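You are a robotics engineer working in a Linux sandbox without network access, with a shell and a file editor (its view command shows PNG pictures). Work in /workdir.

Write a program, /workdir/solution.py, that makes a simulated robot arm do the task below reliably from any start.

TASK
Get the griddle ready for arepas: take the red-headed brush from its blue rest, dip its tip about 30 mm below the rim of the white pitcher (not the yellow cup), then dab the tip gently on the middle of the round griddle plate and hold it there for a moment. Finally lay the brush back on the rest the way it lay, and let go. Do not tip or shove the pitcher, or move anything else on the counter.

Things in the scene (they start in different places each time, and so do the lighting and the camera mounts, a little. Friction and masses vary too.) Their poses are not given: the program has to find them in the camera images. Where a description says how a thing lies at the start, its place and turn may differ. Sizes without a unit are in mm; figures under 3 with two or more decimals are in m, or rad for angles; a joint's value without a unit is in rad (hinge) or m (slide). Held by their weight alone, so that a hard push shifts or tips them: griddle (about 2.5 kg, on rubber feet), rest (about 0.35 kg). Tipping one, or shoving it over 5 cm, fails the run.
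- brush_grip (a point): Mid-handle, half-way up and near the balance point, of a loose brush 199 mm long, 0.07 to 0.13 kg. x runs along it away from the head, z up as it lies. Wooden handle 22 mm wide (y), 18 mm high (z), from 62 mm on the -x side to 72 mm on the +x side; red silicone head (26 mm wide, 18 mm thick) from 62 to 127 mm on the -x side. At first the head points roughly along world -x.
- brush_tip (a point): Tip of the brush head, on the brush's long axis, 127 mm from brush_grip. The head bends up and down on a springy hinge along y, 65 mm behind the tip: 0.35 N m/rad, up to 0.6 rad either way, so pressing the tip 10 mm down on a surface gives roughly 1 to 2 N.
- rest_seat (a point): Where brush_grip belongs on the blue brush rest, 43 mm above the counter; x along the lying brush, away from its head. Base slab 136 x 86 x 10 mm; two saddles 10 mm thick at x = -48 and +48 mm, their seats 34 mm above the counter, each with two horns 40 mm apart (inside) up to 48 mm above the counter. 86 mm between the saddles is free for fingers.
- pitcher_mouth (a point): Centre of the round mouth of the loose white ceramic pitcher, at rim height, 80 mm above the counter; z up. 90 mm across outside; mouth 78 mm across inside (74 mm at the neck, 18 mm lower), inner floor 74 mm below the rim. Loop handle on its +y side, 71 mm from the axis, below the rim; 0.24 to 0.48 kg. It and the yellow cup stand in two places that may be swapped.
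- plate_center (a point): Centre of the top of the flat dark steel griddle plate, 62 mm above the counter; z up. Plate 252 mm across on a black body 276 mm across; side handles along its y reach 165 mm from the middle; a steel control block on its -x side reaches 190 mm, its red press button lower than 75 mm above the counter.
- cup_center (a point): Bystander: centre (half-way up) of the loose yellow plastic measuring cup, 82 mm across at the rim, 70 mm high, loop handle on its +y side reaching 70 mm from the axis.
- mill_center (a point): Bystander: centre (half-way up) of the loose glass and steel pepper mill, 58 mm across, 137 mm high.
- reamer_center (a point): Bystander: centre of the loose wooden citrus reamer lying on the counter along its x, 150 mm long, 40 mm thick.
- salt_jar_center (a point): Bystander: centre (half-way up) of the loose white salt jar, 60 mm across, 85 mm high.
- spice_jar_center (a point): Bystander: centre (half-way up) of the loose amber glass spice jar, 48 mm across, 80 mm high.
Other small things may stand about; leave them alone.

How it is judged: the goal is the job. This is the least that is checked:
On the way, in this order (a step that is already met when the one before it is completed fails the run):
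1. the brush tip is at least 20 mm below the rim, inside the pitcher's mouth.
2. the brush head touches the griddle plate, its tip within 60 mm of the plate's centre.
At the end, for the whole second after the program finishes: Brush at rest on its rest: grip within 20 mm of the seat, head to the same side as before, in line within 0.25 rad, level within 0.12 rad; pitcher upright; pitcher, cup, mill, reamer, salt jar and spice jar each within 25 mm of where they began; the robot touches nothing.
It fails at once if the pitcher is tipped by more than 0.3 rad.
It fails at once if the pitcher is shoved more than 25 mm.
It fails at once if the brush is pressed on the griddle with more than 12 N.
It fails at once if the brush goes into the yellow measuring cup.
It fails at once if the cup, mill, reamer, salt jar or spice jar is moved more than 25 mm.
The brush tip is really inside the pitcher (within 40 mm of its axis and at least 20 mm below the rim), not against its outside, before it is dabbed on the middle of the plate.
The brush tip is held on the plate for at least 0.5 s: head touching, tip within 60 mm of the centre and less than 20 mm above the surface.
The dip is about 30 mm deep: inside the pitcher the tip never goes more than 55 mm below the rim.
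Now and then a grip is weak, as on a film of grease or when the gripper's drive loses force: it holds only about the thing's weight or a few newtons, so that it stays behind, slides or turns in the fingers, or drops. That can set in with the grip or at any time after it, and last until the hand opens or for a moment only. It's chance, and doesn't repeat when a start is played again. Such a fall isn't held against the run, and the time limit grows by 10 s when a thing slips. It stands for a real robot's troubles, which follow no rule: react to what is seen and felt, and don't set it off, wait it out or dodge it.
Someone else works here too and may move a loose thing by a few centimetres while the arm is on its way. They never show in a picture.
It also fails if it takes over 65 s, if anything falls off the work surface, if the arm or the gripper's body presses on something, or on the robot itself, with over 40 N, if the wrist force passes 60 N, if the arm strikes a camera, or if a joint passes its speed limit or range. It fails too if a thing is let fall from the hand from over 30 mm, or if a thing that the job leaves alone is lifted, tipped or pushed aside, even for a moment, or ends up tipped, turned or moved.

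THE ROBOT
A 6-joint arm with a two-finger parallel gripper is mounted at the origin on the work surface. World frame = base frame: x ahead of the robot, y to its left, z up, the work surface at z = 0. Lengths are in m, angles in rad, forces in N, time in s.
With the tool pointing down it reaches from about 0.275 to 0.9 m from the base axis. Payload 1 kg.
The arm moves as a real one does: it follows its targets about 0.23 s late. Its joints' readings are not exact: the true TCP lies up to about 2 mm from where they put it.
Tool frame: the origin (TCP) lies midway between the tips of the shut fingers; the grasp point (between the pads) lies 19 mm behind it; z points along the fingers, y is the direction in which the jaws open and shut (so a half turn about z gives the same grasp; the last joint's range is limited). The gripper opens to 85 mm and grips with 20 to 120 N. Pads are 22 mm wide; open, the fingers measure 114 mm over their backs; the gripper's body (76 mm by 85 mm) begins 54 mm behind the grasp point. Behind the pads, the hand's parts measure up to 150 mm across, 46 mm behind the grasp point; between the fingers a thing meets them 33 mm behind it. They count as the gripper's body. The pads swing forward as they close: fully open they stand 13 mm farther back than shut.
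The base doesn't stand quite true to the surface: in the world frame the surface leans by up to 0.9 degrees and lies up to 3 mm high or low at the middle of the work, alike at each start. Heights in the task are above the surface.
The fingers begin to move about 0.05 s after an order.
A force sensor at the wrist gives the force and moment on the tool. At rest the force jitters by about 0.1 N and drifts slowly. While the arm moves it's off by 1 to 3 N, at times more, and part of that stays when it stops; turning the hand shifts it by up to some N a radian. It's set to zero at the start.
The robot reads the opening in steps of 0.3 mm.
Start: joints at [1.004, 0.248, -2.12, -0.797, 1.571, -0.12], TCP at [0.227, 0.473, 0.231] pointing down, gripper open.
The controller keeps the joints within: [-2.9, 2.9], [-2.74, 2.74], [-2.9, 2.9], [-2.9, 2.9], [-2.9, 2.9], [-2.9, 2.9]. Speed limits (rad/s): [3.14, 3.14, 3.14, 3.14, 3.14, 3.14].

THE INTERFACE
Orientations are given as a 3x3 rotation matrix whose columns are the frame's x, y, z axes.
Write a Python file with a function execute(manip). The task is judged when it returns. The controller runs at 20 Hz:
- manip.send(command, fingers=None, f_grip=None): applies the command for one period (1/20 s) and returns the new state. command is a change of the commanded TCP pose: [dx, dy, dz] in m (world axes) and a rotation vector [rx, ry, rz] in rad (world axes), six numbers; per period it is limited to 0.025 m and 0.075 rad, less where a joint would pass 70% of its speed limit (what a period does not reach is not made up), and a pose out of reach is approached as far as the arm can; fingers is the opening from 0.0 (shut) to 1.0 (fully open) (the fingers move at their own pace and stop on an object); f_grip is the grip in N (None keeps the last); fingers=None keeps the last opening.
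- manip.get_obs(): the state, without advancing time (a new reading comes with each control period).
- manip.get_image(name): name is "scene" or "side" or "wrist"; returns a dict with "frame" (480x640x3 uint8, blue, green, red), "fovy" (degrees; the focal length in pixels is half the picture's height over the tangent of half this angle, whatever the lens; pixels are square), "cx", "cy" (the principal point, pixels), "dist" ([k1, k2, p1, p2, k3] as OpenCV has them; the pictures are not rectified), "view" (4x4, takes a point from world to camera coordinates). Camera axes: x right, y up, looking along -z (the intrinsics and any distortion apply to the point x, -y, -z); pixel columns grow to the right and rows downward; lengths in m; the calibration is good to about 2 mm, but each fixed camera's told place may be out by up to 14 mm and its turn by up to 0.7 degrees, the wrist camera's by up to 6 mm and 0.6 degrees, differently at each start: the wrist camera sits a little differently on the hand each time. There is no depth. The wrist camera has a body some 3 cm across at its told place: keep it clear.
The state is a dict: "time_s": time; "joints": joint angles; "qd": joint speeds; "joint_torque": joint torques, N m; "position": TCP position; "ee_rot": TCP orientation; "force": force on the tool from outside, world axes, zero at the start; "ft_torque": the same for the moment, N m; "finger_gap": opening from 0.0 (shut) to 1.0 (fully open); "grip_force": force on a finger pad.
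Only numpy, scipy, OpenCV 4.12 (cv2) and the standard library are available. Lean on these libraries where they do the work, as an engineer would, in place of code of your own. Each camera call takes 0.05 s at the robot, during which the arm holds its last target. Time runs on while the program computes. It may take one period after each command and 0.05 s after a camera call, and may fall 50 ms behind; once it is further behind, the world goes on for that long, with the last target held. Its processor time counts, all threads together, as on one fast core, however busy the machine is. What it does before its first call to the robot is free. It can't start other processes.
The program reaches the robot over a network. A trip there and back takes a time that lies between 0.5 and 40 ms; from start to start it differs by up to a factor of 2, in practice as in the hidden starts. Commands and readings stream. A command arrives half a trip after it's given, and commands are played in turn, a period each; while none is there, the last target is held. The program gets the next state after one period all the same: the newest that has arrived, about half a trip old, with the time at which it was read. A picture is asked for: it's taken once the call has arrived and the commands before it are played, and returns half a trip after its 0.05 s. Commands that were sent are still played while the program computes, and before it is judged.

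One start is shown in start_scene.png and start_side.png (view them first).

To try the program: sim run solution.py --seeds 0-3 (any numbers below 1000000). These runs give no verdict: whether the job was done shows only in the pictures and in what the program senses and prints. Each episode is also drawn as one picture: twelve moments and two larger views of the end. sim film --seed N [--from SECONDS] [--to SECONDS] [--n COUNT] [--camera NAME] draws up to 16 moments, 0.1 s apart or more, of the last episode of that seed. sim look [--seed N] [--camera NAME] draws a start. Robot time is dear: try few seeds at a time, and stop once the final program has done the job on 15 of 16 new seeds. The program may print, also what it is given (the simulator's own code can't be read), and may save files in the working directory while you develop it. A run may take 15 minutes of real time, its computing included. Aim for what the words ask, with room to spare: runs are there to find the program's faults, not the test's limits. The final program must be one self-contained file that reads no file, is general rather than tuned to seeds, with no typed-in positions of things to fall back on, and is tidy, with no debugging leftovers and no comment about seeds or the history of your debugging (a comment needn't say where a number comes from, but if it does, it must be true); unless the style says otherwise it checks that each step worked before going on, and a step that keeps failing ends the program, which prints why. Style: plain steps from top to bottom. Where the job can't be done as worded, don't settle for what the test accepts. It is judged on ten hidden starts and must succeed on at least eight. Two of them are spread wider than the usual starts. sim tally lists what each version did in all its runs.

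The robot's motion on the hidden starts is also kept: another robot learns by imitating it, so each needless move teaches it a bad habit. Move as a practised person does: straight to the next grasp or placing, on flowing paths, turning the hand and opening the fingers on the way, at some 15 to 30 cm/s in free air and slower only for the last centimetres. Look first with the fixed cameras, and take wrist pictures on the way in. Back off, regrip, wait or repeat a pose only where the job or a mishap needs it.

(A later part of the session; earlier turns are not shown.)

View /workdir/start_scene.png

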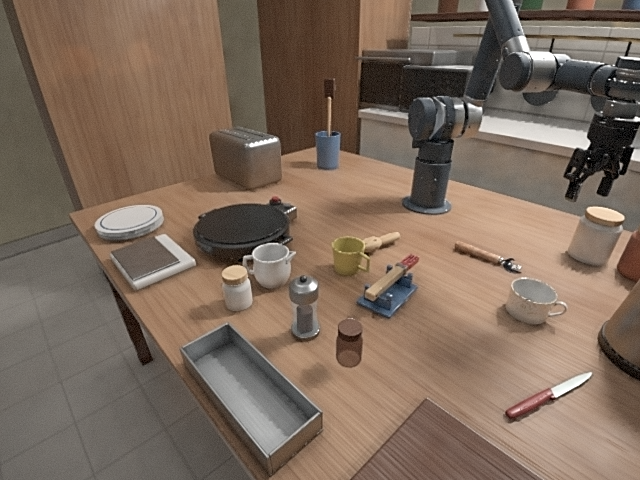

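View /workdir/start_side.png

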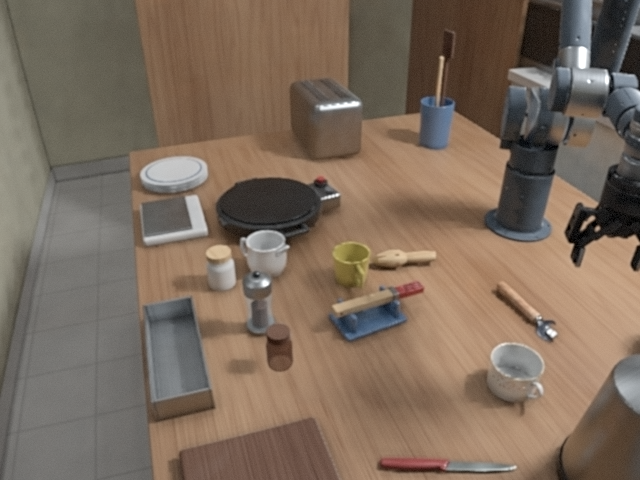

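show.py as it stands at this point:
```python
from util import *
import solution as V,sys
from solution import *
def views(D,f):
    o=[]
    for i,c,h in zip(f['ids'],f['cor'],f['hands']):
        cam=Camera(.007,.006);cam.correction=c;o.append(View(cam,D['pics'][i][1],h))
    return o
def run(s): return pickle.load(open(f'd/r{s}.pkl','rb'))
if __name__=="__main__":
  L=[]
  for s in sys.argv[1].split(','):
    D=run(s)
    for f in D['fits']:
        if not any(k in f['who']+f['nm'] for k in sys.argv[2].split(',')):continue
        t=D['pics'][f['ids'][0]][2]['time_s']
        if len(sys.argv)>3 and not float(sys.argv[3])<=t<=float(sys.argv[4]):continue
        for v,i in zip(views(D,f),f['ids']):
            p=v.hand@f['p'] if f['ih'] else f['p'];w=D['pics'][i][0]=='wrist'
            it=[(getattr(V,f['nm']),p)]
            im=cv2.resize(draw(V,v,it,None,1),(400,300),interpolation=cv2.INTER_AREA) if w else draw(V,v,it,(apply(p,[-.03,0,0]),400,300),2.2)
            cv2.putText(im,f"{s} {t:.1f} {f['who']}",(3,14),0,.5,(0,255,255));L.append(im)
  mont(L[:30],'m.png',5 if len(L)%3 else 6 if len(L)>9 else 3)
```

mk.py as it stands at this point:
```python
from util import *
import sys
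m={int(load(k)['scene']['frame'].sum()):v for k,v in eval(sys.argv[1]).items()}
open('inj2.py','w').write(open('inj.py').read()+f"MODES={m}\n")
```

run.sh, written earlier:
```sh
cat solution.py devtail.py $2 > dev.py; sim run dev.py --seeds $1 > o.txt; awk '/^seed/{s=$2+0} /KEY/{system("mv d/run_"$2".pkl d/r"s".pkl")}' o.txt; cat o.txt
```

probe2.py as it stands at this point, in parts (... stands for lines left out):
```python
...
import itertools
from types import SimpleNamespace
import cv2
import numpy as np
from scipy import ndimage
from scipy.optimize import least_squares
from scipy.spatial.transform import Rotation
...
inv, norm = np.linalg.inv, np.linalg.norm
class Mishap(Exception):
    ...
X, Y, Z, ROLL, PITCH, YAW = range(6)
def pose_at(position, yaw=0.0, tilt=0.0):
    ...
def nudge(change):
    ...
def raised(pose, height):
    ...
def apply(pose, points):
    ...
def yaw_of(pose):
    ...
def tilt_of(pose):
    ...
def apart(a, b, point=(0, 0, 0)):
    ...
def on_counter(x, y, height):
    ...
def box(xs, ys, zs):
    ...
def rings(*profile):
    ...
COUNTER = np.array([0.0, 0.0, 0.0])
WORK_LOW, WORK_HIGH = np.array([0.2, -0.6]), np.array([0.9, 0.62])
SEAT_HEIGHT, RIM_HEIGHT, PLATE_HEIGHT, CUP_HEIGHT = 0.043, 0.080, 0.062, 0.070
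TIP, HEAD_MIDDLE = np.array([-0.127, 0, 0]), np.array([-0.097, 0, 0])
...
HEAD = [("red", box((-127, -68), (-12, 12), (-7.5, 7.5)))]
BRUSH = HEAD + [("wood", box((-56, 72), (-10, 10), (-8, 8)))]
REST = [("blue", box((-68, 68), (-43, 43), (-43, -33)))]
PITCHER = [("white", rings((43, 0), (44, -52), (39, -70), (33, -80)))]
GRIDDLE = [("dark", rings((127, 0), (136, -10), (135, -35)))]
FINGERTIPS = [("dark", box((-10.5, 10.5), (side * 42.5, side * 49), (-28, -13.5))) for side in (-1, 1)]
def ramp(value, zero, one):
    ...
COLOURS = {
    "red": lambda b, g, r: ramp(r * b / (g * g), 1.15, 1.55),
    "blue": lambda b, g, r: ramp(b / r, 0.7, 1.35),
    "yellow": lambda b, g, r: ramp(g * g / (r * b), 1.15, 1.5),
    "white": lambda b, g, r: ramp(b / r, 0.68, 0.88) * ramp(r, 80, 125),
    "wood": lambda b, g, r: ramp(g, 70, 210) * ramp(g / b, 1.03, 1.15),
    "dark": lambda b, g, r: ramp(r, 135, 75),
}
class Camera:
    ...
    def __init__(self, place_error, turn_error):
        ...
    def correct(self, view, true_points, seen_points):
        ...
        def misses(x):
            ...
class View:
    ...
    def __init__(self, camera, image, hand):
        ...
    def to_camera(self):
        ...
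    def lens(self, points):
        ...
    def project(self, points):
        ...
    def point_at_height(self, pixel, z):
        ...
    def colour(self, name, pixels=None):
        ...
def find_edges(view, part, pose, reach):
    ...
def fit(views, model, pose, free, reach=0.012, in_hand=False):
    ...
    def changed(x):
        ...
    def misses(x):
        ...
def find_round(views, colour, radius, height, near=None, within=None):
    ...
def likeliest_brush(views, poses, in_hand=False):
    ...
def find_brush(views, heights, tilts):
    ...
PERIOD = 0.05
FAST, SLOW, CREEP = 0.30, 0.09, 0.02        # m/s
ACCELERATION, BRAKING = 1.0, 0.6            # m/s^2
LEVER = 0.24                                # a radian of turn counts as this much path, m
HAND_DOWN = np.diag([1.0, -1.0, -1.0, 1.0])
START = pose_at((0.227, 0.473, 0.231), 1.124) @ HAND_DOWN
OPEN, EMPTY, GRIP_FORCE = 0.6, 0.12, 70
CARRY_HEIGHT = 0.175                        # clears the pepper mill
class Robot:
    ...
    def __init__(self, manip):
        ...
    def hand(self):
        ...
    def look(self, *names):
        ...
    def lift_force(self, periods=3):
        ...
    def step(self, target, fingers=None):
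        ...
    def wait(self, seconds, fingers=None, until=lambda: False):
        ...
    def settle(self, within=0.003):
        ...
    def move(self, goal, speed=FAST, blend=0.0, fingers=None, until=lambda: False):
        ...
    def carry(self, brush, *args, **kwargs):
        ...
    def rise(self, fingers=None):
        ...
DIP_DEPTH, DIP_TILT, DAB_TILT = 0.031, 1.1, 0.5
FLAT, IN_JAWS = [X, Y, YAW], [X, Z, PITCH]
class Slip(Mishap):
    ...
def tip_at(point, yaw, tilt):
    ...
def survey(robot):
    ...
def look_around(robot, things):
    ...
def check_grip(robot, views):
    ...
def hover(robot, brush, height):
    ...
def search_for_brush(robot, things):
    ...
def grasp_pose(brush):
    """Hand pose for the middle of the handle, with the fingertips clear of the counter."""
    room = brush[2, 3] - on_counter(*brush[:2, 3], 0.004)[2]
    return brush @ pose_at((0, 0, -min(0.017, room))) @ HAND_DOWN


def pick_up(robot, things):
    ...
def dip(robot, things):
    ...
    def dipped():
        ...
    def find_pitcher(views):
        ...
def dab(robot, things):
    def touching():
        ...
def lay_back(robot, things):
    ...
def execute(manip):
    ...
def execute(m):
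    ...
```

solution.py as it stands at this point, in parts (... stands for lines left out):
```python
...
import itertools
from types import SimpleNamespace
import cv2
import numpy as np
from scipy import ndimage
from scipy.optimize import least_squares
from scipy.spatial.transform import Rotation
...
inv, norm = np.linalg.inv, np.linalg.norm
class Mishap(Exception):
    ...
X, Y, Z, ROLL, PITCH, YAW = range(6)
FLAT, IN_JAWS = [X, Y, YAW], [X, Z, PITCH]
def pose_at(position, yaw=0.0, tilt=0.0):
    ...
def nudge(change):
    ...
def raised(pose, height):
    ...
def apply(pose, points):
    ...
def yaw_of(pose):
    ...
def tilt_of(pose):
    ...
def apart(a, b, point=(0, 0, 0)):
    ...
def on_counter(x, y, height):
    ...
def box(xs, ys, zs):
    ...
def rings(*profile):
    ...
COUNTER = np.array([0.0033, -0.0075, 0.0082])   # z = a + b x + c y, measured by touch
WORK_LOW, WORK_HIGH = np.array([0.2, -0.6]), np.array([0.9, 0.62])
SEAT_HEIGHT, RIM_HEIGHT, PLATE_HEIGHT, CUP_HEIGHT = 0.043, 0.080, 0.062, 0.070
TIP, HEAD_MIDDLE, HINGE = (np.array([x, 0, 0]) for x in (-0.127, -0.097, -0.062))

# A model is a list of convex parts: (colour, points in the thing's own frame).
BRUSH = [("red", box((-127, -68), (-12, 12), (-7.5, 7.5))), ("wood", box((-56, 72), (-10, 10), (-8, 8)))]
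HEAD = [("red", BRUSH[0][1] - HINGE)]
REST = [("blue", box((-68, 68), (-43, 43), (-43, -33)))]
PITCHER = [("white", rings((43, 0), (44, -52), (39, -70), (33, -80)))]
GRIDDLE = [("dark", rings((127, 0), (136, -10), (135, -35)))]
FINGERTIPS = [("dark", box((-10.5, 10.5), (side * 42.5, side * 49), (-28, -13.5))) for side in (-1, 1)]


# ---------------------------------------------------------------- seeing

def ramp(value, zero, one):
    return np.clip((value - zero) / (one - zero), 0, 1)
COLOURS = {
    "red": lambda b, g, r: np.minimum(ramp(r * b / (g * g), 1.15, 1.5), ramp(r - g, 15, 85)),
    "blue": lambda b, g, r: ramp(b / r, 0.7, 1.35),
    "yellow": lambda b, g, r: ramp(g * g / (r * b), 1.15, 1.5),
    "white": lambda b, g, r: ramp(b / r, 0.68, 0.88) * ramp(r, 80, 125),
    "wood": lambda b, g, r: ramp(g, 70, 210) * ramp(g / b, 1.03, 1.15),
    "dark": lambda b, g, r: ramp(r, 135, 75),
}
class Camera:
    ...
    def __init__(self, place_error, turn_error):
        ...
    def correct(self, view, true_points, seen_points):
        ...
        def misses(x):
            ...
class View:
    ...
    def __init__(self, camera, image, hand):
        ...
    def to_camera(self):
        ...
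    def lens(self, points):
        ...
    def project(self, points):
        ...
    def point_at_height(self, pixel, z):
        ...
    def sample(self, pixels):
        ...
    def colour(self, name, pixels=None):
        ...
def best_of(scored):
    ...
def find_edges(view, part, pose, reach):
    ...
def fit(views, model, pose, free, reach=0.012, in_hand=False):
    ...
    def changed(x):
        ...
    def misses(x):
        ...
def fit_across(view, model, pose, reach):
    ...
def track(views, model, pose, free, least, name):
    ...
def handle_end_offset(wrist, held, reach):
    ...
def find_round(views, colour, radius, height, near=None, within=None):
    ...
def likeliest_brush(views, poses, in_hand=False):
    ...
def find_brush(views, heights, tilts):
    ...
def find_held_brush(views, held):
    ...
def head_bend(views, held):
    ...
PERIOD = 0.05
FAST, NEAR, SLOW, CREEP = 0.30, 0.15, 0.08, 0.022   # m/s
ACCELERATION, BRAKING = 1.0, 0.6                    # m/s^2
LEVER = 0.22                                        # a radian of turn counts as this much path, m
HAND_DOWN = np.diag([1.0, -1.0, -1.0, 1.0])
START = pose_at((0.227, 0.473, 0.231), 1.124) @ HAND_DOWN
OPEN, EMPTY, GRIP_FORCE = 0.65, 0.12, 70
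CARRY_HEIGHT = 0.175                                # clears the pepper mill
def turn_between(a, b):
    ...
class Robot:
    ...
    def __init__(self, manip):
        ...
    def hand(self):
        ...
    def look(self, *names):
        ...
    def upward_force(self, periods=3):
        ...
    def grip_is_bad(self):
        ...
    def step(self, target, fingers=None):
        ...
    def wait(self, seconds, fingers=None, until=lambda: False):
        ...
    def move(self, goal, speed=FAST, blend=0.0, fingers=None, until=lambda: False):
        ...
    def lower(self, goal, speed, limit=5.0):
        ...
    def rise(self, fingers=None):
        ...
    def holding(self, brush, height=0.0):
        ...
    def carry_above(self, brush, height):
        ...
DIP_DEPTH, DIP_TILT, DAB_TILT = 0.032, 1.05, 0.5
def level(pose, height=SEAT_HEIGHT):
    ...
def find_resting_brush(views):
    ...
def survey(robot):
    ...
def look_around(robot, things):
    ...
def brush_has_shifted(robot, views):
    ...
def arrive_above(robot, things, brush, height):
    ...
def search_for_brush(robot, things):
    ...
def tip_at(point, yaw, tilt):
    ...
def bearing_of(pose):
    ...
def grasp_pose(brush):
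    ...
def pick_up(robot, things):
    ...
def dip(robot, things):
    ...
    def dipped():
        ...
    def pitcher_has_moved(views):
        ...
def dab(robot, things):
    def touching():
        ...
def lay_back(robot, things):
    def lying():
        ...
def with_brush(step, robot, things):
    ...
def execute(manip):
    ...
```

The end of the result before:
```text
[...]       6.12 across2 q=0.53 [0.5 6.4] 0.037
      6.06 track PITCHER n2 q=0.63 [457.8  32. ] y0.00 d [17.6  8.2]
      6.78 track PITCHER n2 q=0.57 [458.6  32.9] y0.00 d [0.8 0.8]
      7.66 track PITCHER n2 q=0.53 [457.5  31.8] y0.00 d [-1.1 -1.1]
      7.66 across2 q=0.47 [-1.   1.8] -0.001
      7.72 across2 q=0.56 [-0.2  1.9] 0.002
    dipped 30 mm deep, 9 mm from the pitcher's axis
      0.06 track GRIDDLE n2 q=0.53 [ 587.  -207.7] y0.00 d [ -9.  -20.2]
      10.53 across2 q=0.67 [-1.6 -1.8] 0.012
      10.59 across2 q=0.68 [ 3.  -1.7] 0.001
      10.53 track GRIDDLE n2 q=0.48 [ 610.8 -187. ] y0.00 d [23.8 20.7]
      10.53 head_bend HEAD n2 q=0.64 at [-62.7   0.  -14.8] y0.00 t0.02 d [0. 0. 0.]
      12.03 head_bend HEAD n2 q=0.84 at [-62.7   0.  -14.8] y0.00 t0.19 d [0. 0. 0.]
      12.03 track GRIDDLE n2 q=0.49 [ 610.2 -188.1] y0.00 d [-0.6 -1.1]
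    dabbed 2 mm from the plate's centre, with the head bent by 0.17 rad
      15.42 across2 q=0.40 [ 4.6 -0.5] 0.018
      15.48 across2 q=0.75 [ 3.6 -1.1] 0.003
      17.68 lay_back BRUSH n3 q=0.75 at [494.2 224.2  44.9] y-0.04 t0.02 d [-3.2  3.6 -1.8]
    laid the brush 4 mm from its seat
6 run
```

```bash
cd /workdir; cat > ver.py <<'E'
from show import *
L=[]
for s in sys.argv[1].split(','):
    D=run(s);F=D['fits'];P=[f for f in F if f['nm']=='PITCHER'][-1];G=[f for f in F if f['nm']=='GRIDDLE'][-1]
    cam=Camera(1,1);cam.correction=F[1]['cor'][0];o=[]
    for n,i,ob in D['pics']:
        if n=='wrist':
            v=View(cam,i,None);px=v.project(P['p'][:3,3])
            if 0<px[0]<630 and 0<px[1]<400:
                p,q=fit([v],PITCHER,P['p'],[X,Y],.02)
                if q>.3:o.append((((p-P['p'])[:2,3]*1000).round(),round(float(q),2)))
    vs=views(D,F[-1]);v0=[View(v.camera,D['pics'][k][1],None) for k,v in enumerate(vs[:2])]
    Q=np.array([l[0]['joints'] for l in D['log']])
    print(s,'pitcher start-end mm',round(1000*apart(fit(v0,PITCHER,P['p'],[X,Y])[0],fit(vs[:2],PITCHER,P['p'],[X,Y])[0]),1),'max|q|',abs(Q).max().round(2),o)
    r=[draw(V,v,[],(P['p'][:3,3],190,190),2.2) for v in views(D,P)]+[draw(V,views(D,G)[1],[],(G['p'][:3,3],230,190),2),cv2.resize(vs[2].frame,(253,190),interpolation=cv2.INTER_AREA)]
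    im=np.hstack(r);cv2.putText(im,s,(3,14),0,.5,(0,255,255));L.append(im)
mont(L,'m.png',2)
E
python3 ver.py 100,101,102,103,104,105,12,15,10,9
```

View /workdir/m.png

```bash
cd /workdir; sed -n '/---- looking at the job/,$p' solution.py; awk 'length>112{print FILENAME":"NR}' solution.py; wc -l solution.py
```

```text
100 pitcher start-end mm 1.2 max|q| 2.22 [(array([3., 3.]), 0.6)]
101 pitcher start-end mm 1.0 max|q| 2.39 [(array([4., 3.]), 0.73)]
102 pitcher start-end mm 0.5 max|q| 2.43 [(array([3., 2.]), 0.68)]
103 pitcher start-end mm 0.2 max|q| 2.4 []
104 pitcher start-end mm 0.8 max|q| 2.16 []
105 pitcher start-end mm 1.7 max|q| 2.52 []
12 pitcher start-end mm 1.2 max|q| 2.53 []
15 pitcher start-end mm 0.3 max|q| 2.22 [(array([3., 7.]), 0.52), (array([4., 8.]), 0.57), (array([4., 6.]), 0.55)]
10 pitcher start-end mm 1.0 max|q| 2.26 [(array([3., 1.]), 0.75), (array([ 2., -0.]), 0.67), (array([ 3., -1.]), 0.4), (array([ 3., -0.]), 0.72), (array([ 3., -0.]), 0.7)]
9 pitcher start-end mm 0.1 max|q| 2.2 []
```

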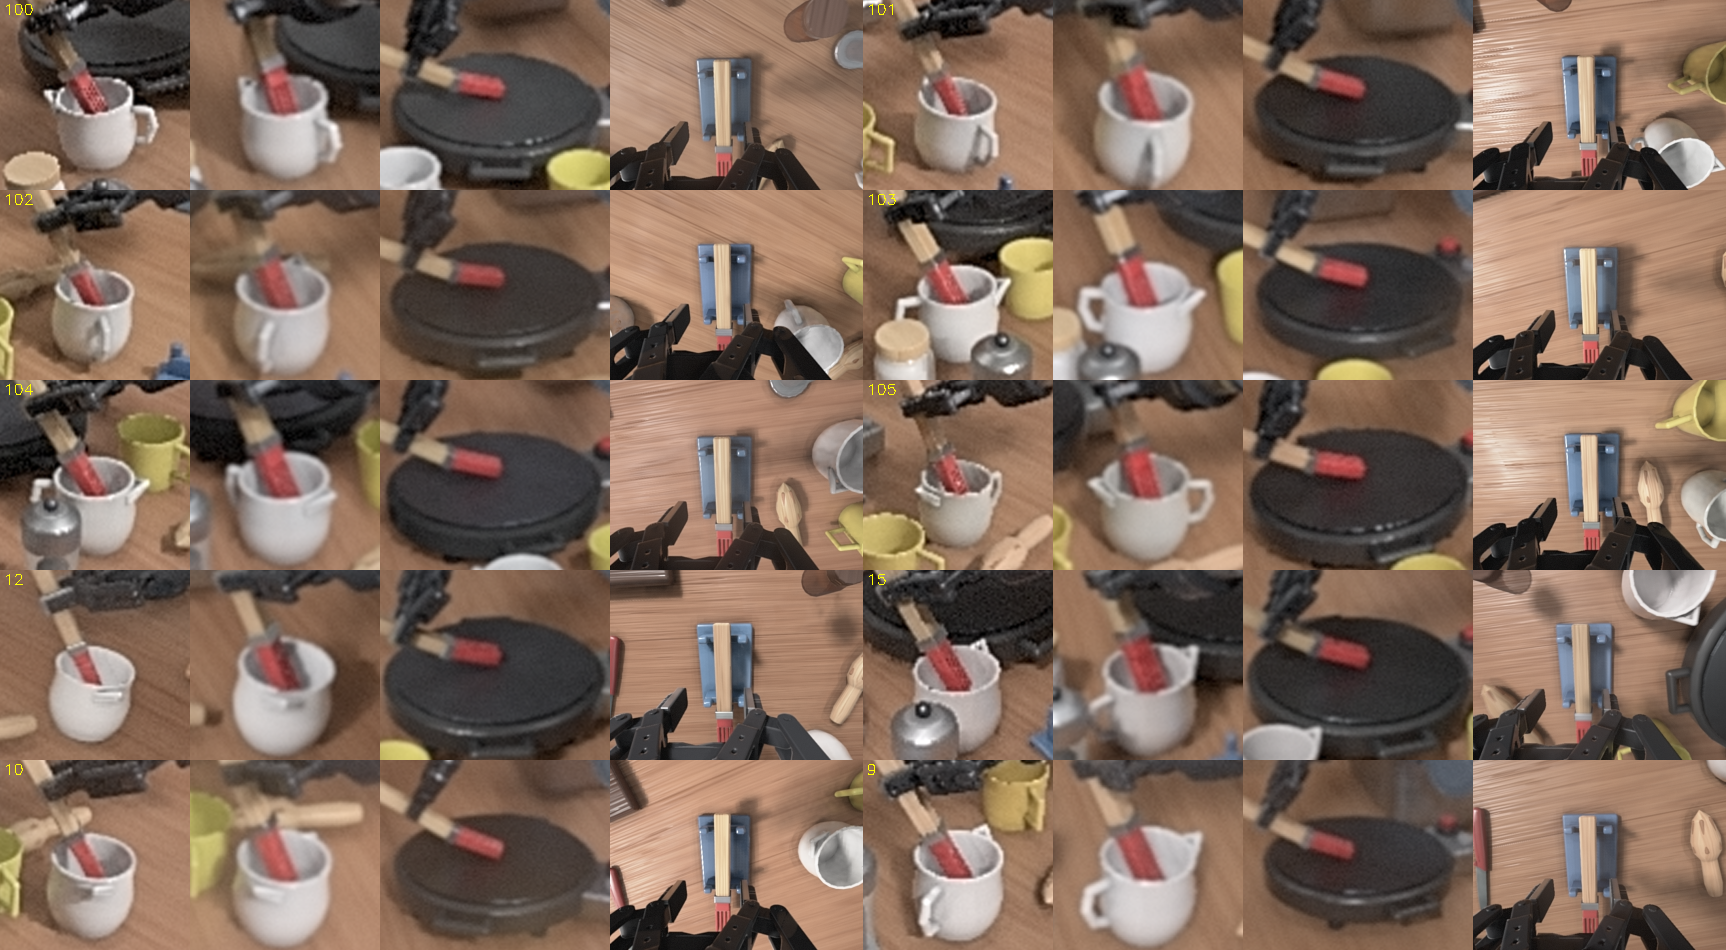

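```text
# ---------------------------------------------------------------- looking at the job

DIP_DEPTH, DIP_TILT, DAB_TILT = 0.032, 1.05, 0.5


def level(pose, height=SEAT_HEIGHT):
    """The same place and heading, lying level at a height above the counter."""
    return pose_at(on_counter(*pose[:2, 3], height), yaw_of(pose))


def find_resting_brush(views):
    """Rough pose of the brush on its rest, from cameras that need not agree yet."""
    brush, _ = best_of(find_brush([view], [SEAT_HEIGHT], [0]) for view in views)
    return level(brush)


def survey(robot):
    """Find the things in the fixed cameras and calibrate the wrist camera on the open fingers."""
    *views, wrist = robot.look("scene", "side", "wrist")
    pads, share = fit([wrist], FINGERTIPS, np.eye(4), [X, Y, Z], reach=0.009, in_hand=True)
    if share > 0.3 and norm(pads[:3, 3]) < 0.012:
        middles = [corners.mean(0) for _, corners in FINGERTIPS]
        wrist.camera.correct(wrist, apply(wrist.hand, middles), apply(wrist.hand @ pads, middles))

    cup = find_round(views, "yellow", 0.039, CUP_HEIGHT)
    return SimpleNamespace(brush=find_resting_brush(views),
                           pitcher=find_round(views, "white", 0.044, RIM_HEIGHT, near=cup, within=0.36),
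                           plate=find_round(views, "dark", 0.132, PLATE_HEIGHT),
                           seat=None, first_views=views)


def look_around(robot, things):
    """Pictures from all cameras. The first time, the fixed ones are calibrated on the rest."""
    wrist, *fixed = robot.look("wrist", "scene", "side")
    for view in fixed:
        if things.seat is not None and not view.camera.landmarks:
            rest = fit_across(view, REST, things.seat, 0.025)
            if rest.share > 0.35:
                view.camera.correct(view, [rest.expected], [rest.seen])
    return [*fixed, wrist]


def brush_has_shifted(robot, views):
    """Check the brush in the fingers, and measure it anew if it has slid or turned.

    A brush that is in place corrects the fixed cameras, so they place things truly around it.
    """
    sights = [fit_across(view, BRUSH, view.hand @ robot.held, 0.016) for view in views[:2]]
    sights = [sight for sight in sights if sight.share > 0.4]
    if (sights and handle_end_offset(views[2], robot.held, 0.004) is not None
            and all(abs(sight.turn) < 0.05 and norm(sight.seen - sight.expected) < 0.018 for sight in sights)):
        for sight in sights:
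            sight.view.camera.correct(sight.view, [sight.expected], [sight.seen])
        return False
    seen = find_held_brush(views, robot.held)
    change = inv(robot.held) @ seen
    if abs(change[0, 3]) < 0.005 and abs(change[2, 3]) < 0.012 and abs(tilt_of(change)) < 0.06:
        return False
    robot.slips.append(apart(seen, robot.held, TIP))
    robot.held = seen
    print(f"the brush's tip has shifted {1000 * robot.slips[-1]:.0f} mm in the hand")
    return True


def arrive_above(robot, things, brush, height):
    """Bring the brush above a pose in a grip that holds. Returns the fixed cameras' views."""
    while not robot.grip_is_bad():
        robot.carry_above(brush, height)
        views = look_around(robot, things)
        if not brush_has_shifted(robot, views) and not robot.grip_is_bad():
            return views[:2]
    raise Mishap("the grip does not hold the brush")


def search_for_brush(robot, things):
    """Find a brush that was left behind or dropped, looking down from higher up if need be."""
    robot.rise(fingers=OPEN)
    x, y, z = robot.target[:3, 3]
    for height in (max(z, 0.15), 0.32):
        robot.move(pose_at((x, y, height), yaw_of(robot.target)) @ HAND_DOWN, fingers=OPEN)
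        views = look_around(robot, things)
        if things.seat is None:
            return find_resting_brush(views[1:2])
        guess, _ = find_brush(views, np.arange(0.008, 0.12, 0.012), np.arange(-0.6, 0.81, 0.2))
        brush, share = fit(views, BRUSH, guess, [X, Y, Z, PITCH, YAW])
        if share > 0.33:
            break
    else:
        raise Mishap("the brush is not in sight")
    for support in (SEAT_HEIGHT, 0.009, PLATE_HEIGHT + 0.009):
        if apart(brush, level(brush, support)) < 0.006 and abs(tilt_of(brush)) < 0.07:
            return level(brush, support)
    return brush


# ---------------------------------------------------------------- the steps

def tip_at(point, yaw, tilt):
    """Pose of the brush with its tip at a point."""
    return pose_at(point, yaw, tilt) @ pose_at(-TIP)


def bearing_of(pose):
    return np.arctan2(pose[1, 3], pose[0, 3])


def grasp_pose(brush):
    """Hand pose for the middle of the handle, with the fingertips clear of what it lies on."""
    hand = pose_at(brush[:3, 3], yaw_of(brush), np.clip(tilt_of(brush), -0.4, 0.4)) @ pose_at((0, 0, -0.017))
    hand[2, 3] = max(hand[2, 3], on_counter(*brush[:2, 3], 0.003)[2])
    return hand @ HAND_DOWN


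def pick_up(robot, things):
    brush = search_for_brush(robot, things) if things.brush is None else things.brush
    things.brush = None
    twist = abs(yaw_of(pose_at((0, 0, 0), -bearing_of(brush)) @ brush))
    if twist > 2.7:
        raise Mishap("the brush points a way that the hand cannot turn to")
    untwisted = pose_at((*brush[:2, 3], CARRY_HEIGHT), bearing_of(brush)) @ HAND_DOWN
    if twist > 1.5:
        robot.move(untwisted, blend=0.1)

    # Measure the brush and the rest with the wrist camera on the way in.
    robot.move(raised(grasp_pose(brush), 0.125) @ pose_at((-0.015, 0, 0)), blend=0.02, fingers=OPEN)
    robot.move(raised(grasp_pose(brush), 0.05), NEAR, blend=0.045)
    views = robot.look("wrist")
    guess, _ = find_brush(views, [apply(brush, HEAD_MIDDLE)[2]], [tilt_of(brush)])
    brush, share = fit(views, BRUSH, guess, FLAT)
    if share < 0.45:
        raise Mishap("the wrist camera does not see the brush clearly")
    on_rest = things.seat is None or apart(brush, things.seat) < 0.03
    if on_rest:
        things.seat = track(views, REST, level(brush), FLAT, 0.25, "rest")

    # Just above the handle, follow the rest if it has been moved meanwhile.
    robot.move(raised(grasp_pose(brush), 0.028), NEAR, blend=0.004)
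    if on_rest:
        seat = track(robot.look("wrist"), REST, things.seat, FLAT, 0.2, "rest")
        if apart(seat, things.seat) > 0.006:
            brush, things.seat = seat @ inv(things.seat) @ brush, seat
            robot.move(raised(grasp_pose(brush), 0.032), NEAR)
    if not robot.lower(grasp_pose(brush), SLOW if on_rest else CREEP):
        if on_rest:
            raise Mishap("the fingers came down on something")
        robot.move(raised(robot.target, 0.006))

    robot.wait(1.0, fingers=0.0, until=lambda: robot.state["grip_force"] > 0.7 * GRIP_FORCE)
    if not EMPTY < robot.state["finger_gap"] < 0.33:
        robot.wait(0.3, fingers=OPEN)
        raise Mishap("the fingers did not close on the handle")
    held = inv(robot.hand()) @ brush
    robot.held, robot.slips = pose_at(held[:3, 3] * [1, 0, 1], 0, tilt_of(held)) @ HAND_DOWN, []
    if twist > 1.5:
        robot.rise()
        robot.move(untwisted, blend=0.1)


def dip(robot, things):
    # The nearer the pitcher is to the base, the more sideways the hand leans: pointing it
    # outward there would fold the arm's wrist down to the counter and to its limit.
    yaw = bearing_of(things.pitcher) - np.interp(norm(things.pitcher[:2, 3]), (0.33, 0.42, 0.55), (1.75, 1.35, 1.1))

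    def dipped():
        """The sunken part of the slanted head is centred in the mouth."""
        return tip_at(apply(pose_at(things.pitcher[:3, 3], yaw), (-0.008, 0, -DIP_DEPTH)), yaw, DIP_TILT)

    def pitcher_has_moved(views):
        before = things.pitcher
        things.pitcher = track(views, PITCHER, before, [X, Y], 0.22, "pitcher")
        return apart(before, things.pitcher) > 0.007

    views = arrive_above(robot, things, dipped(), DIP_DEPTH + 0.055)
    pitcher_has_moved(views)
    for _ in range(3):
        robot.move(robot.holding(dipped(), DIP_DEPTH + 0.01), NEAR, blend=0.002)
        if not pitcher_has_moved(robot.look("scene", "side")):
            break
    robot.lower(robot.holding(dipped()), SLOW)
    robot.wait(0.15)

    views = look_around(robot, things)
    pitcher_has_moved(views[:2])
    tip = apply(inv(things.pitcher) @ robot.hand() @ robot.held, TIP)
    if brush_has_shifted(robot, views) or norm(tip[:2]) > 0.03 or tip[2] > -0.025:
        raise Mishap("the tip is not surely down in the pitcher")
    print(f"dipped {-1000 * tip[2]:.0f} mm deep, {1000 * norm(tip[:2]):.0f} mm from the pitcher's axis")


def dab(robot, things):
    def touching():
        """The lower edge of the tip just meets the middle of the plate."""
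        return tip_at(apply(things.plate, (0, 0, 0.008)), min(yaw_of(things.seat), 0), DAB_TILT)

    things.plate = track(things.first_views, GRIDDLE, things.plate, [X, Y], 0.1, "griddle")
    views = arrive_above(robot, things, touching(), 0.03)
    things.plate = track(views, GRIDDLE, things.plate, [X, Y], 0.1, "griddle")
    unbent = head_bend(views, robot.held)

    # Press until the soft head is seen to bend, then hold it there.
    robot.move(robot.holding(touching(), 0.002), SLOW, blend=0.003)
    for depth in (0.011, 0.017, 0.022):
        robot.lower(robot.holding(touching(), -depth), CREEP, limit=3.5)
        robot.wait(0.15)
        views = robot.look("scene", "side")
        bend = head_bend(views, robot.held) - unbent
        if bend > 0.08:
            break
    else:
        raise Mishap("the tip is not seen to press on the plate")
    robot.wait(0.5)

    things.plate = track(views, GRIDDLE, things.plate, [X, Y], 0.1, "griddle")
    miss = norm(apply(inv(things.plate) @ robot.hand() @ robot.held, TIP)[:2])
    if miss > 0.04:
        raise Mishap("the tip is not on the middle of the plate")
    print(f"dabbed {1000 * miss:.0f} mm from the plate's centre, with the head bent by {bend:.2f} rad")


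def lay_back(robot, things):
    def lying():
        """On the seat, as nearly as the hand and the saddles allow after a slip."""
        turn = tilt_of(robot.held)
        tilt = np.clip(turn, -0.45, 0.45) - turn
        fingers = inv(robot.held)[0, 3]
        back = np.clip(np.clip(fingers, -0.025, 0.025) - fingers, -0.015, 0.015)
        return things.seat @ pose_at((back, 0, 0.053 * abs(np.tan(tilt))), 0, tilt)

    robot.carry_above(lying(), 0.06)
    views = look_around(robot, things)
    brush_has_shifted(robot, views)
    things.seat = track(views, REST, things.seat, FLAT, 0.2, "rest")
    for _ in range(3):
        robot.move(robot.holding(lying(), 0.016), NEAR, blend=0.002)
        before, things.seat = things.seat, track(robot.look("wrist"), REST, things.seat, FLAT, 0.15, "rest")
        if apart(before, things.seat) < 0.005:
            break
    robot.lower(robot.holding(lying()), 0.035)
    robot.wait(0.15)
    robot.held = None
    robot.wait(0.6, fingers=OPEN, until=lambda: robot.state["finger_gap"] > 0.45)
    robot.move(raised(robot.target, 0.11))

    views = look_around(robot, things)
    things.seat = track(views, REST, things.seat, FLAT, 0.2, "rest")
    brush, share = fit(views, BRUSH, things.seat, [X, Y, Z, PITCH, YAW], reach=0.016)
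    offset = inv(things.seat) @ brush
    if share < 0.35 or norm(offset[:3, 3]) > 0.013 or abs(yaw_of(offset)) > 0.18 or abs(tilt_of(offset)) > 0.08:
        raise Mishap("the brush does not lie properly on its rest")
    things.brush = level(brush)
    print(f"laid the brush {1000 * norm(offset[:3, 3]):.0f} mm from its seat")


def with_brush(step, robot, things):
    """Do a step with the brush well in hand, taking it (again) first where that is needed."""
    for _ in range(4):
        try:
            if robot.grip_is_bad() and step is not lay_back:
                lay_back(robot, things)
            if robot.held is None:
                pick_up(robot, things)
            return step(robot, things)
        except Mishap as mishap:
            reason = f"{step.__name__}: {mishap}"
            print(reason)
    raise Mishap(f"a step keeps failing ({reason})")


def execute(manip):
    robot = Robot(manip)
    try:
        things = survey(robot)
        with_brush(dip, robot, things)
        with_brush(dab, robot, things)
        with_brush(lay_back, robot, things)
    except Mishap as mishap:
        print(f"stopped: {mishap}")
solution.py:616
731 solution.py
```

```bash
cd /workdir; python3 - <<'E'
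s=open('solution.py').read()
def rep(a,b):
    global s
    assert s.count(a)==1,(a,s.count(a));s=s.replace(a,b)
a=s.index("    if (sights and handle_end");b=s.index("def arrive_above")
s=s[:a]+'''    doubtful = any(abs(sight.turn) > 0.05 or norm(sight.seen - sight.expected) > 0.018 for sight in sights)
    if doubtful or not sights or handle_end_offset(views[2], robot.held, 0.004) is None:
        seen = find_held_brush(views, robot.held)
        change = inv(robot.held) @ seen
        if abs(change[0, 3]) > 0.005 or abs(change[2, 3]) > 0.012 or abs(tilt_of(change)) > 0.06:
            robot.slips.append(apart(seen, robot.held, TIP))
            robot.held = seen
            print(f"the brush's tip has shifted {1000 * robot.slips[-1]:.0f} mm in the hand")
            return True
    for sight in sights:
        sight.view.camera.correct(sight.view, [sight.expected], [sight.seen])
    return False


'''+s[b:]
rep('''    yaw = bearing_of(things.pitcher) - np.interp(norm(things.pitcher[:2, 3]), (0.33''','''    reach = norm(things.pitcher[:2, 3])
    yaw = bearing_of(things.pitcher) - np.interp(reach, (0.33''')
rep('''    if not EMPTY < robot.state["finger_gap"] < 0.33:''','''    if not 0.21 < robot.state["finger_gap"] < 0.33:''')
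rep("did not close on the handle","did not close on the two sides of the handle")
rep("fingertips clear of what it lies on","fingertips clear of the counter")
rep('''    def pitcher_has_moved(views):
        before = things.pitcher
        things.pitcher = track(views, PITCHER, before, [X, Y], 0.22, "pitcher")
        return apart(before, things.pitcher) > 0.007
''','''    def follow_pitcher(views):
        """Update the pitcher's place. Returns how far it was from the last one."""
        before = things.pitcher
        things.pitcher = track(views, PITCHER, before, [X, Y], 0.22, "pitcher")
        return apart(before, things.pitcher)
''')
rep('''        if not pitcher_has_moved(robot.look("scene", "side")):
            break
''','''        if follow_pitcher(robot.look("scene", "side")) < 0.007:
            break
    else:
        raise Mishap("the pitcher does not stay in one place")
''')
s=s.replace("pitcher_has_moved(","follow_pitcher(")
rep('''    if share < 0.35 or norm(offset[:3, 3]) > 0.013 or abs(yaw_of(offset)) > 0.18 or abs(tilt_of(offset)) > 0.08:''','''    askew = abs(yaw_of(offset)) > 0.18 or abs(tilt_of(offset)) > 0.08
    if share < 0.35 or norm(offset[:3, 3]) > 0.013 or askew:''')
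open('solution.py','w').write(s)
E
cat > inj.py <<'E'
_gp,_pu=grasp_pose,pick_up
def pick_up(robot,things):
    global grasp_pose
    first=things.seat is None
    x,p=MODES[int(_D['pics'][0][1]['frame'].sum())]
    n=[0]
    def g(b):
        n[0]+=1
        return _gp(b) if n[0]<3 else b@pose_at((x,0,0),0,p)@pose_at((0,0,-.017))@HAND_DOWN
    grasp_pose=g if first else _gp
    _pu(robot,things)
    if first:print('TRUE',robot.held[:3,3],tilt_of(robot.held));robot.held=pose_at((0,0,-.015))@HAND_DOWN
E
python3 mk.py "{11:(.014,0),13:(0,.3),17:(-.01,-.35)}"; for s in 11 13 17; do bash run.sh $s inj2.py | grep -v -e across -e FINGERT -e track -e head_bend -e KEY; done
```

```text
seed 11: ran (21.52 s, 0.78 s of it while the program computed)
  peaks (forces smoothed over 0.04 s; joint_speed as a share of its limit): {'wrist_N': 4.04, 'joint_speed': 0.43}
  printed:
      1.97 pick_up BRUSH n1 q=0.85 at [537.2 338.   45.2] y0.21 t0.00 d [ 4.2 -0.4  0. ]
    TRUE [-0.0147  0.     -0.0145] 0.0027336545100695346
      6.31 <genexpr> BRUSH n3 q=0.49 at [-19.7   0.   -2.9] y0.00 t0.00 d [-19.7   0.   11.6]
      6.31 <genexpr> BRUSH n3 q=0.49 at [-21.8   0.   -3. ] y-0.00 t-0.00 d [2.2 0.  1. ]
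    the brush's tip has shifted 24 mm in the hand
    dipped 31 mm deep, 8 mm from the pitcher's axis
    dabbed 2 mm from the plate's centre, with the head bent by 0.16 rad
      19.99 lay_back BRUSH n3 q=0.62 at [536.7 336.9  41.7] y0.15 t0.02 d [ 1.7  4.4 -6. ]
    laid the brush 4 mm from its seat
seed 11 drawn, picture: /workdir/pics/film_43_11.png
1 run
seed 13: ran (29.02 s, 0.91 s of it while the program computed)
  peaks (forces smoothed over 0.04 s; joint_speed as a share of its limit): {'wrist_N': 5.3, 'joint_speed': 0.35}; upsets: ['griddle was moved 32 mm at 19.0 s']
  printed:
      1.92 pick_up BRUSH n1 q=0.86 at [468.2 371.   45.9] y-0.00 t0.00 d [ 3.5 -0.6  0. ]
    TRUE [-0.0008  0.     -0.0155] 0.30151333973838934
      6.16 <genexpr> BRUSH n3 q=0.35 at [-4.6  0.  -9.2] y0.00 t0.29 d [  0.6   0.  -30.1]
      6.16 <genexpr> BRUSH n3 q=0.29 at [ -7.7  -0.  -10.1] y-0.00 t0.29 d [-0.4 -0.  -2.6]
    the brush's tip has shifted 30 mm in the hand
    dip: the grip does not hold the brush
      10.72 lay_back BRUSH n3 q=0.63 at [466.8 369.7  42. ] y0.02 t0.02 d [-1.9  1.5 -7. ]
    laid the brush 4 mm from its seat
      11.60 pick_up BRUSH n1 q=0.85 at [469.4 369.3  45.8] y0.01 t0.00 d [ 4.4 -0.6  0. ]
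    dipped 30 mm deep, 8 mm from the pitcher's axis
    dabbed 3 mm from the plate's centre, with the head bent by 0.19 rad
      27.55 lay_back BRUSH n3 q=0.68 at [465.5 369.5  45.8] y0.00 t0.02 d [-2.6  3.7 -2.5]
    laid the brush 3 mm from its seat
seed 13 drawn, picture: /workdir/pics/film_44_13.png
1 run
seed 17: ran (29.71 s, 0.74 s of it while the program computed)
  peaks (forces smoothed over 0.04 s; joint_speed as a share of its limit): {'wrist_N': 5.93, 'joint_speed': 0.41}
  printed:
      2.02 pick_up BRUSH n1 q=0.86 at [488.6 295.9  45.1] y0.03 t0.00 d [ 3.5 -1.4  0. ]
    TRUE [ 0.0095  0.     -0.0178] -0.34712493645934966
      6.36 <genexpr> BRUSH n3 q=0.41 at [  8.4   0.  -10. ] y0.00 t-0.30 d [14.1  0.  42.7]
      6.36 <genexpr> BRUSH n3 q=0.47 at [ 7.8 -0.  -7.3] y-0.00 t-0.34 d [1.7 0.  3.9]
    the brush's tip has shifted 52 mm in the hand
    dip: the grip does not hold the brush
      11.68 lay_back BRUSH n3 q=0.63 at [484.8 301.   42.9] y0.08 t0.02 d [-1.8 -0.  -4.9]
    laid the brush 3 mm from its seat
      12.46 pick_up BRUSH n1 q=0.83 at [487.7 301.1  45.1] y0.07 t0.00 d [ 4.6 -2.1  0. ]
    dipped 31 mm deep, 7 mm from the pitcher's axis
    dabbed 2 mm from the plate's centre, with the head bent by 0.19 rad
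      28.22 lay_back BRUSH n3 q=0.68 at [486.7 300.7  45.5] y0.06 t0.02 d [ 0.8  2.8 -2.1]
    laid the brush 2 mm from its seat
seed 17 drawn, picture: /workdir/pics/film_45_17.png
1 run
```

```bash
cd /workdir; python3 - <<'E'
from show import *
A=[];B=[]
for s in (3,4,5,6,7,8,9,10,11,12,13,15,17,100,101,102,103,104,105):
    D=run(s);F=D['fits'];f=F[1];cam=Camera(1,1);cam.correction=f['cor'][0]
    v=View(cam,D['pics'][2][1],None);px=v.project(apply(f['p'],(-.03,0,0)))
    if 0<px[0]<635 and 5<px[1]<350:
        M=BRUSH[:1];p,q=fit([v],M,f['p'],[X,Y]);p2,q2=fit(views(D,f),M,f['p'],[X,Y])
        d=(p-p2)[:2,3]*1000;a=(F[0]['hands'][0]-f['hands'][0])[:2,:2]
        c=[inv(w.told)[:3,3]-apply(p,HEAD_MIDDLE) for w in(v,views(D,f)[0])];e=-(c[0][:2]/c[0][2]-c[1][:2]/c[1][2])
        print(s,px.round(),d.round(1),round(q,2),np.linalg.solve(a,d).round(1),(F[0]['p'][:3,3]*1000).round(1))
        if q>.6:A.append(np.c_[a,e]);B.append(d)
print(np.linalg.lstsq(np.vstack(A),np.concatenate(B))[:2])
# mean raw offsets in the uncorrected fixed cameras
R={}
for s in (3,4,5,12,15,100,101,102,103,104,105):
    D=run(s);F=D['fits'];held=pose_at((-.0006,0,-.015))@HAND_DOWN
    P=[f for f in F if f['nm']=='PITCHER'];G=[f for f in F if f['nm']=='GRIDDLE']
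    for nm,f,m,pp in(('brush',G[0],BRUSH,F[1]['p']),('rest',P[0],REST,F[2]['p']),('dip',P[1],BRUSH,None),('plate',G[1],BRUSH,None)):
        for k,v in enumerate(views(D,f)):
            a=fit_across(v,m,v.hand@held if pp is None else pp,.012);px=v.project(a.seen);v.camera.correction=np.eye(4)
            R.setdefault((k,nm),[]).append((px-v.project(a.expected))*apply(v.told,a.expected)[2]/v.focal*1000)
for k in sorted(R):d=np.array(R[k])-R[(k[0],'rest')];print(k,np.mean(R[k],0).round(1),d.mean(0).round(1),d.std(0).round(1))
E
```

```text
8 [623. 213.] [ 6.5 -1.5] 1.0 [-3.8  4.3] [-3.8 -0.6 -2.4]
13 [581. 211.] [-2.2  3. ] 1.0 [ 3.6 -0.2] [-2.6  4.1 -4.1]
17 [618. 272.] [ 7.1 -1.5] 0.98 [-5.6  5.1] [ 0.6  0.4 -3.2]
102 [614. 286.] [-0.1  0.3] 1.0 [0.5 0.2] [-0.5 -0.2  5. ]
103 [624. 125.] [-3.   2.8] 1.0 [ 3.3 -1.1] [-7.   3.7 -1.8]
(array([2.9932, 0.415 , 3.3063]), array([107.899]))
(0, 'brush') [ 2.  -0.8] [-0.9  2.1] [1.3 1. ]
(0, 'dip') [0.8 1.6] [-2.1  4.5] [2.7 2.7]
(0, 'plate') [1.6 0.4] [-1.4  3.3] [4.2 4.1]
(0, 'rest') [ 2.9 -2.9] [0. 0.] [0. 0.]
(1, 'brush') [ 3.8 -1.7] [1.4 1.2] [2.3 1.7]
(1, 'dip') [0.1 0.3] [-2.2  3.2] [2.6 2.7]
(1, 'plate') [ 1.4 -0.3] [-1.   2.6] [3.4 4.4]
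(1, 'rest') [ 2.3 -2.9] [0. 0.] [0. 0.]
```

```bash
cd /workdir; sed -i 's/box((-10.5, 10.5), (side \* 42.5, side \* 49), (-28, -13.5))/box((-12.5, 8.5), (side * 42.5, side * 49), (-30, -15.5))/; s/^# A model is a list of convex parts: .*/# A model is a list of convex parts, sized as they show in pictures: (colour, points in its own frame)./' solution.py; grep -n "^FINGERTIPS" solution.py; bash run.sh 200-207 > all1.txt;  grep -v -e across -e FINGERT -e track -e head_bend -e KEY -e ' BRUSH ' -e drawn -e printed all1.txt; grep -A2 across1 all1.txt | grep across2; python3 ver.py 200,201,202,203,204,205,206,207
```

View /workdir/m.png

```text
90:FINGERTIPS = [("dark", box((-12.5, 8.5), (side * 42.5, side * 49), (-30, -15.5))) for side in (-1, 1)]
seed 200: ran (19.0 s, 0.64 s of it while the program computed)
  peaks (forces smoothed over 0.04 s; joint_speed as a share of its limit): {'wrist_N': 4.68, 'joint_speed': 0.33}
    dipped 30 mm deep, 9 mm from the pitcher's axis
    dabbed 2 mm from the plate's centre, with the head bent by 0.13 rad
    laid the brush 3 mm from its seat
seed 201: ran (19.92 s, 0.57 s of it while the program computed)
  peaks (forces smoothed over 0.04 s; joint_speed as a share of its limit): {'wrist_N': 2.99, 'joint_speed': 0.38}
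    dipped 30 mm deep, 9 mm from the pitcher's axis
    dabbed 3 mm from the plate's centre, with the head bent by 0.16 rad
    laid the brush 1 mm from its seat
seed 202: ran (20.09 s, 1.04 s of it while the program computed)
  peaks (forces smoothed over 0.04 s; joint_speed as a share of its limit): {'wrist_N': 5.89, 'joint_speed': 0.33}
    dipped 31 mm deep, 9 mm from the pitcher's axis
    dabbed 1 mm from the plate's centre, with the head bent by 0.19 rad
    laid the brush 11 mm from its seat
seed 203: ran (19.02 s, 0.55 s of it while the program computed)
  peaks (forces smoothed over 0.04 s; joint_speed as a share of its limit): {'wrist_N': 4.77, 'joint_speed': 0.41}; upsets: ['griddle was moved 23 mm at 10.9 s']
    dipped 30 mm deep, 8 mm from the pitcher's axis
    dabbed 22 mm from the plate's centre, with the head bent by 0.14 rad
    laid the brush 3 mm from its seat
seed 204: ran (19.31 s, 0.54 s of it while the program computed)
  peaks (forces smoothed over 0.04 s; joint_speed as a share of its limit): {'wrist_N': 4.01, 'joint_speed': 0.33}
    dipped 31 mm deep, 8 mm from the pitcher's axis
    dabbed 2 mm from the plate's centre, with the head bent by 0.12 rad
    laid the brush 1 mm from its seat
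seed 205: ran (19.99 s, 0.79 s of it while the program computed)
  peaks (forces smoothed over 0.04 s; joint_speed as a share of its limit): {'wrist_N': 5.22, 'joint_speed': 0.3}; upsets: ['griddle was moved 21 mm at 10.8 s']
    dipped 30 mm deep, 9 mm from the pitcher's axis
    dabbed 7 mm from the plate's centre, with the head bent by 0.16 rad
    laid the brush 2 mm from its seat
seed 206: ran (19.14 s, 0.48 s of it while the program computed)
  peaks (forces smoothed over 0.04 s; joint_speed as a share of its limit): {'wrist_N': 2.98, 'joint_speed': 0.38}; upsets: ['griddle was moved 22 mm at 10.4 s']
    dipped 30 mm deep, 8 mm from the pitcher's axis
    dabbed 21 mm from the plate's centre, with the head bent by 0.15 rad
    laid the brush 3 mm from its seat
seed 207: ran (20.43 s, 0.68 s of it while the program computed)
  peaks (forces smoothed over 0.04 s; joint_speed as a share of its limit): {'wrist_N': 13.67, 'joint_speed': 0.36}; upsets: ['griddle was moved 16 mm at 10.0 s']
    dipped 30 mm deep, 9 mm from the pitcher's axis
    dabbed 1 mm from the plate's centre, with the head bent by 0.15 rad
    the brush's tip has shifted 4 mm in the hand
    laid the brush 8 mm from its seat
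8 run
      6.01 across2 q=0.62 [2.7 0.7] -0.007
      6.08 across2 q=0.78 [2.3 1.1] 0.004
      6.56 across2 q=0.72 [-2.7 -0.4] 0.001
      6.62 across2 q=0.72 [-0.8 -2.3] -0.005
      6.38 across2 q=0.79 [-0.1  9.4] -0.007
      6.44 across2 q=0.81 [-2.1  4.8] -0.012
      6.38 across2 q=0.87 [-3.4  0.1] -0.008
      6.43 across2 q=0.81 [3.8 1.2] 0.007
      6.18 across2 q=0.75 [-0.6  5.2] -0.003
      6.24 across2 q=0.66 [-0.5  3.1] -0.009
      6.36 across2 q=0.86 [-6.1  1.9] -0.009
      6.42 across2 q=0.83 [-0.7  1. ] -0.004
      6.08 across2 q=0.73 [2.7 9.5] 0.012
      6.14 across2 q=0.69 [0.4 0.3] -0.001
      6.33 across2 q=0.48 [ 2.4 -0.2] 0.096
      6.39 across2 q=0.75 [-3.9  0.6] -0.004
200 pitcher start-end mm 1.4 max|q| 2.38 [(array([2., 1.]), 0.73), (array([2., 1.]), 0.63), (array([-0., -0.]), 0.63)]
201 pitcher start-end mm 1.1 max|q| 2.4 []
202 pitcher start-end mm 0.0 max|q| 2.38 []
203 pitcher start-end mm 0.1 max|q| 2.31 []
204 pitcher start-end mm 0.7 max|q| 2.29 [(array([-1.,  4.]), 0.52)]
205 pitcher start-end mm 0.5 max|q| 2.2 []
206 pitcher start-end mm 0.7 max|q| 2.32 []
207 pitcher start-end mm 1.4 max|q| 2.24 []
```

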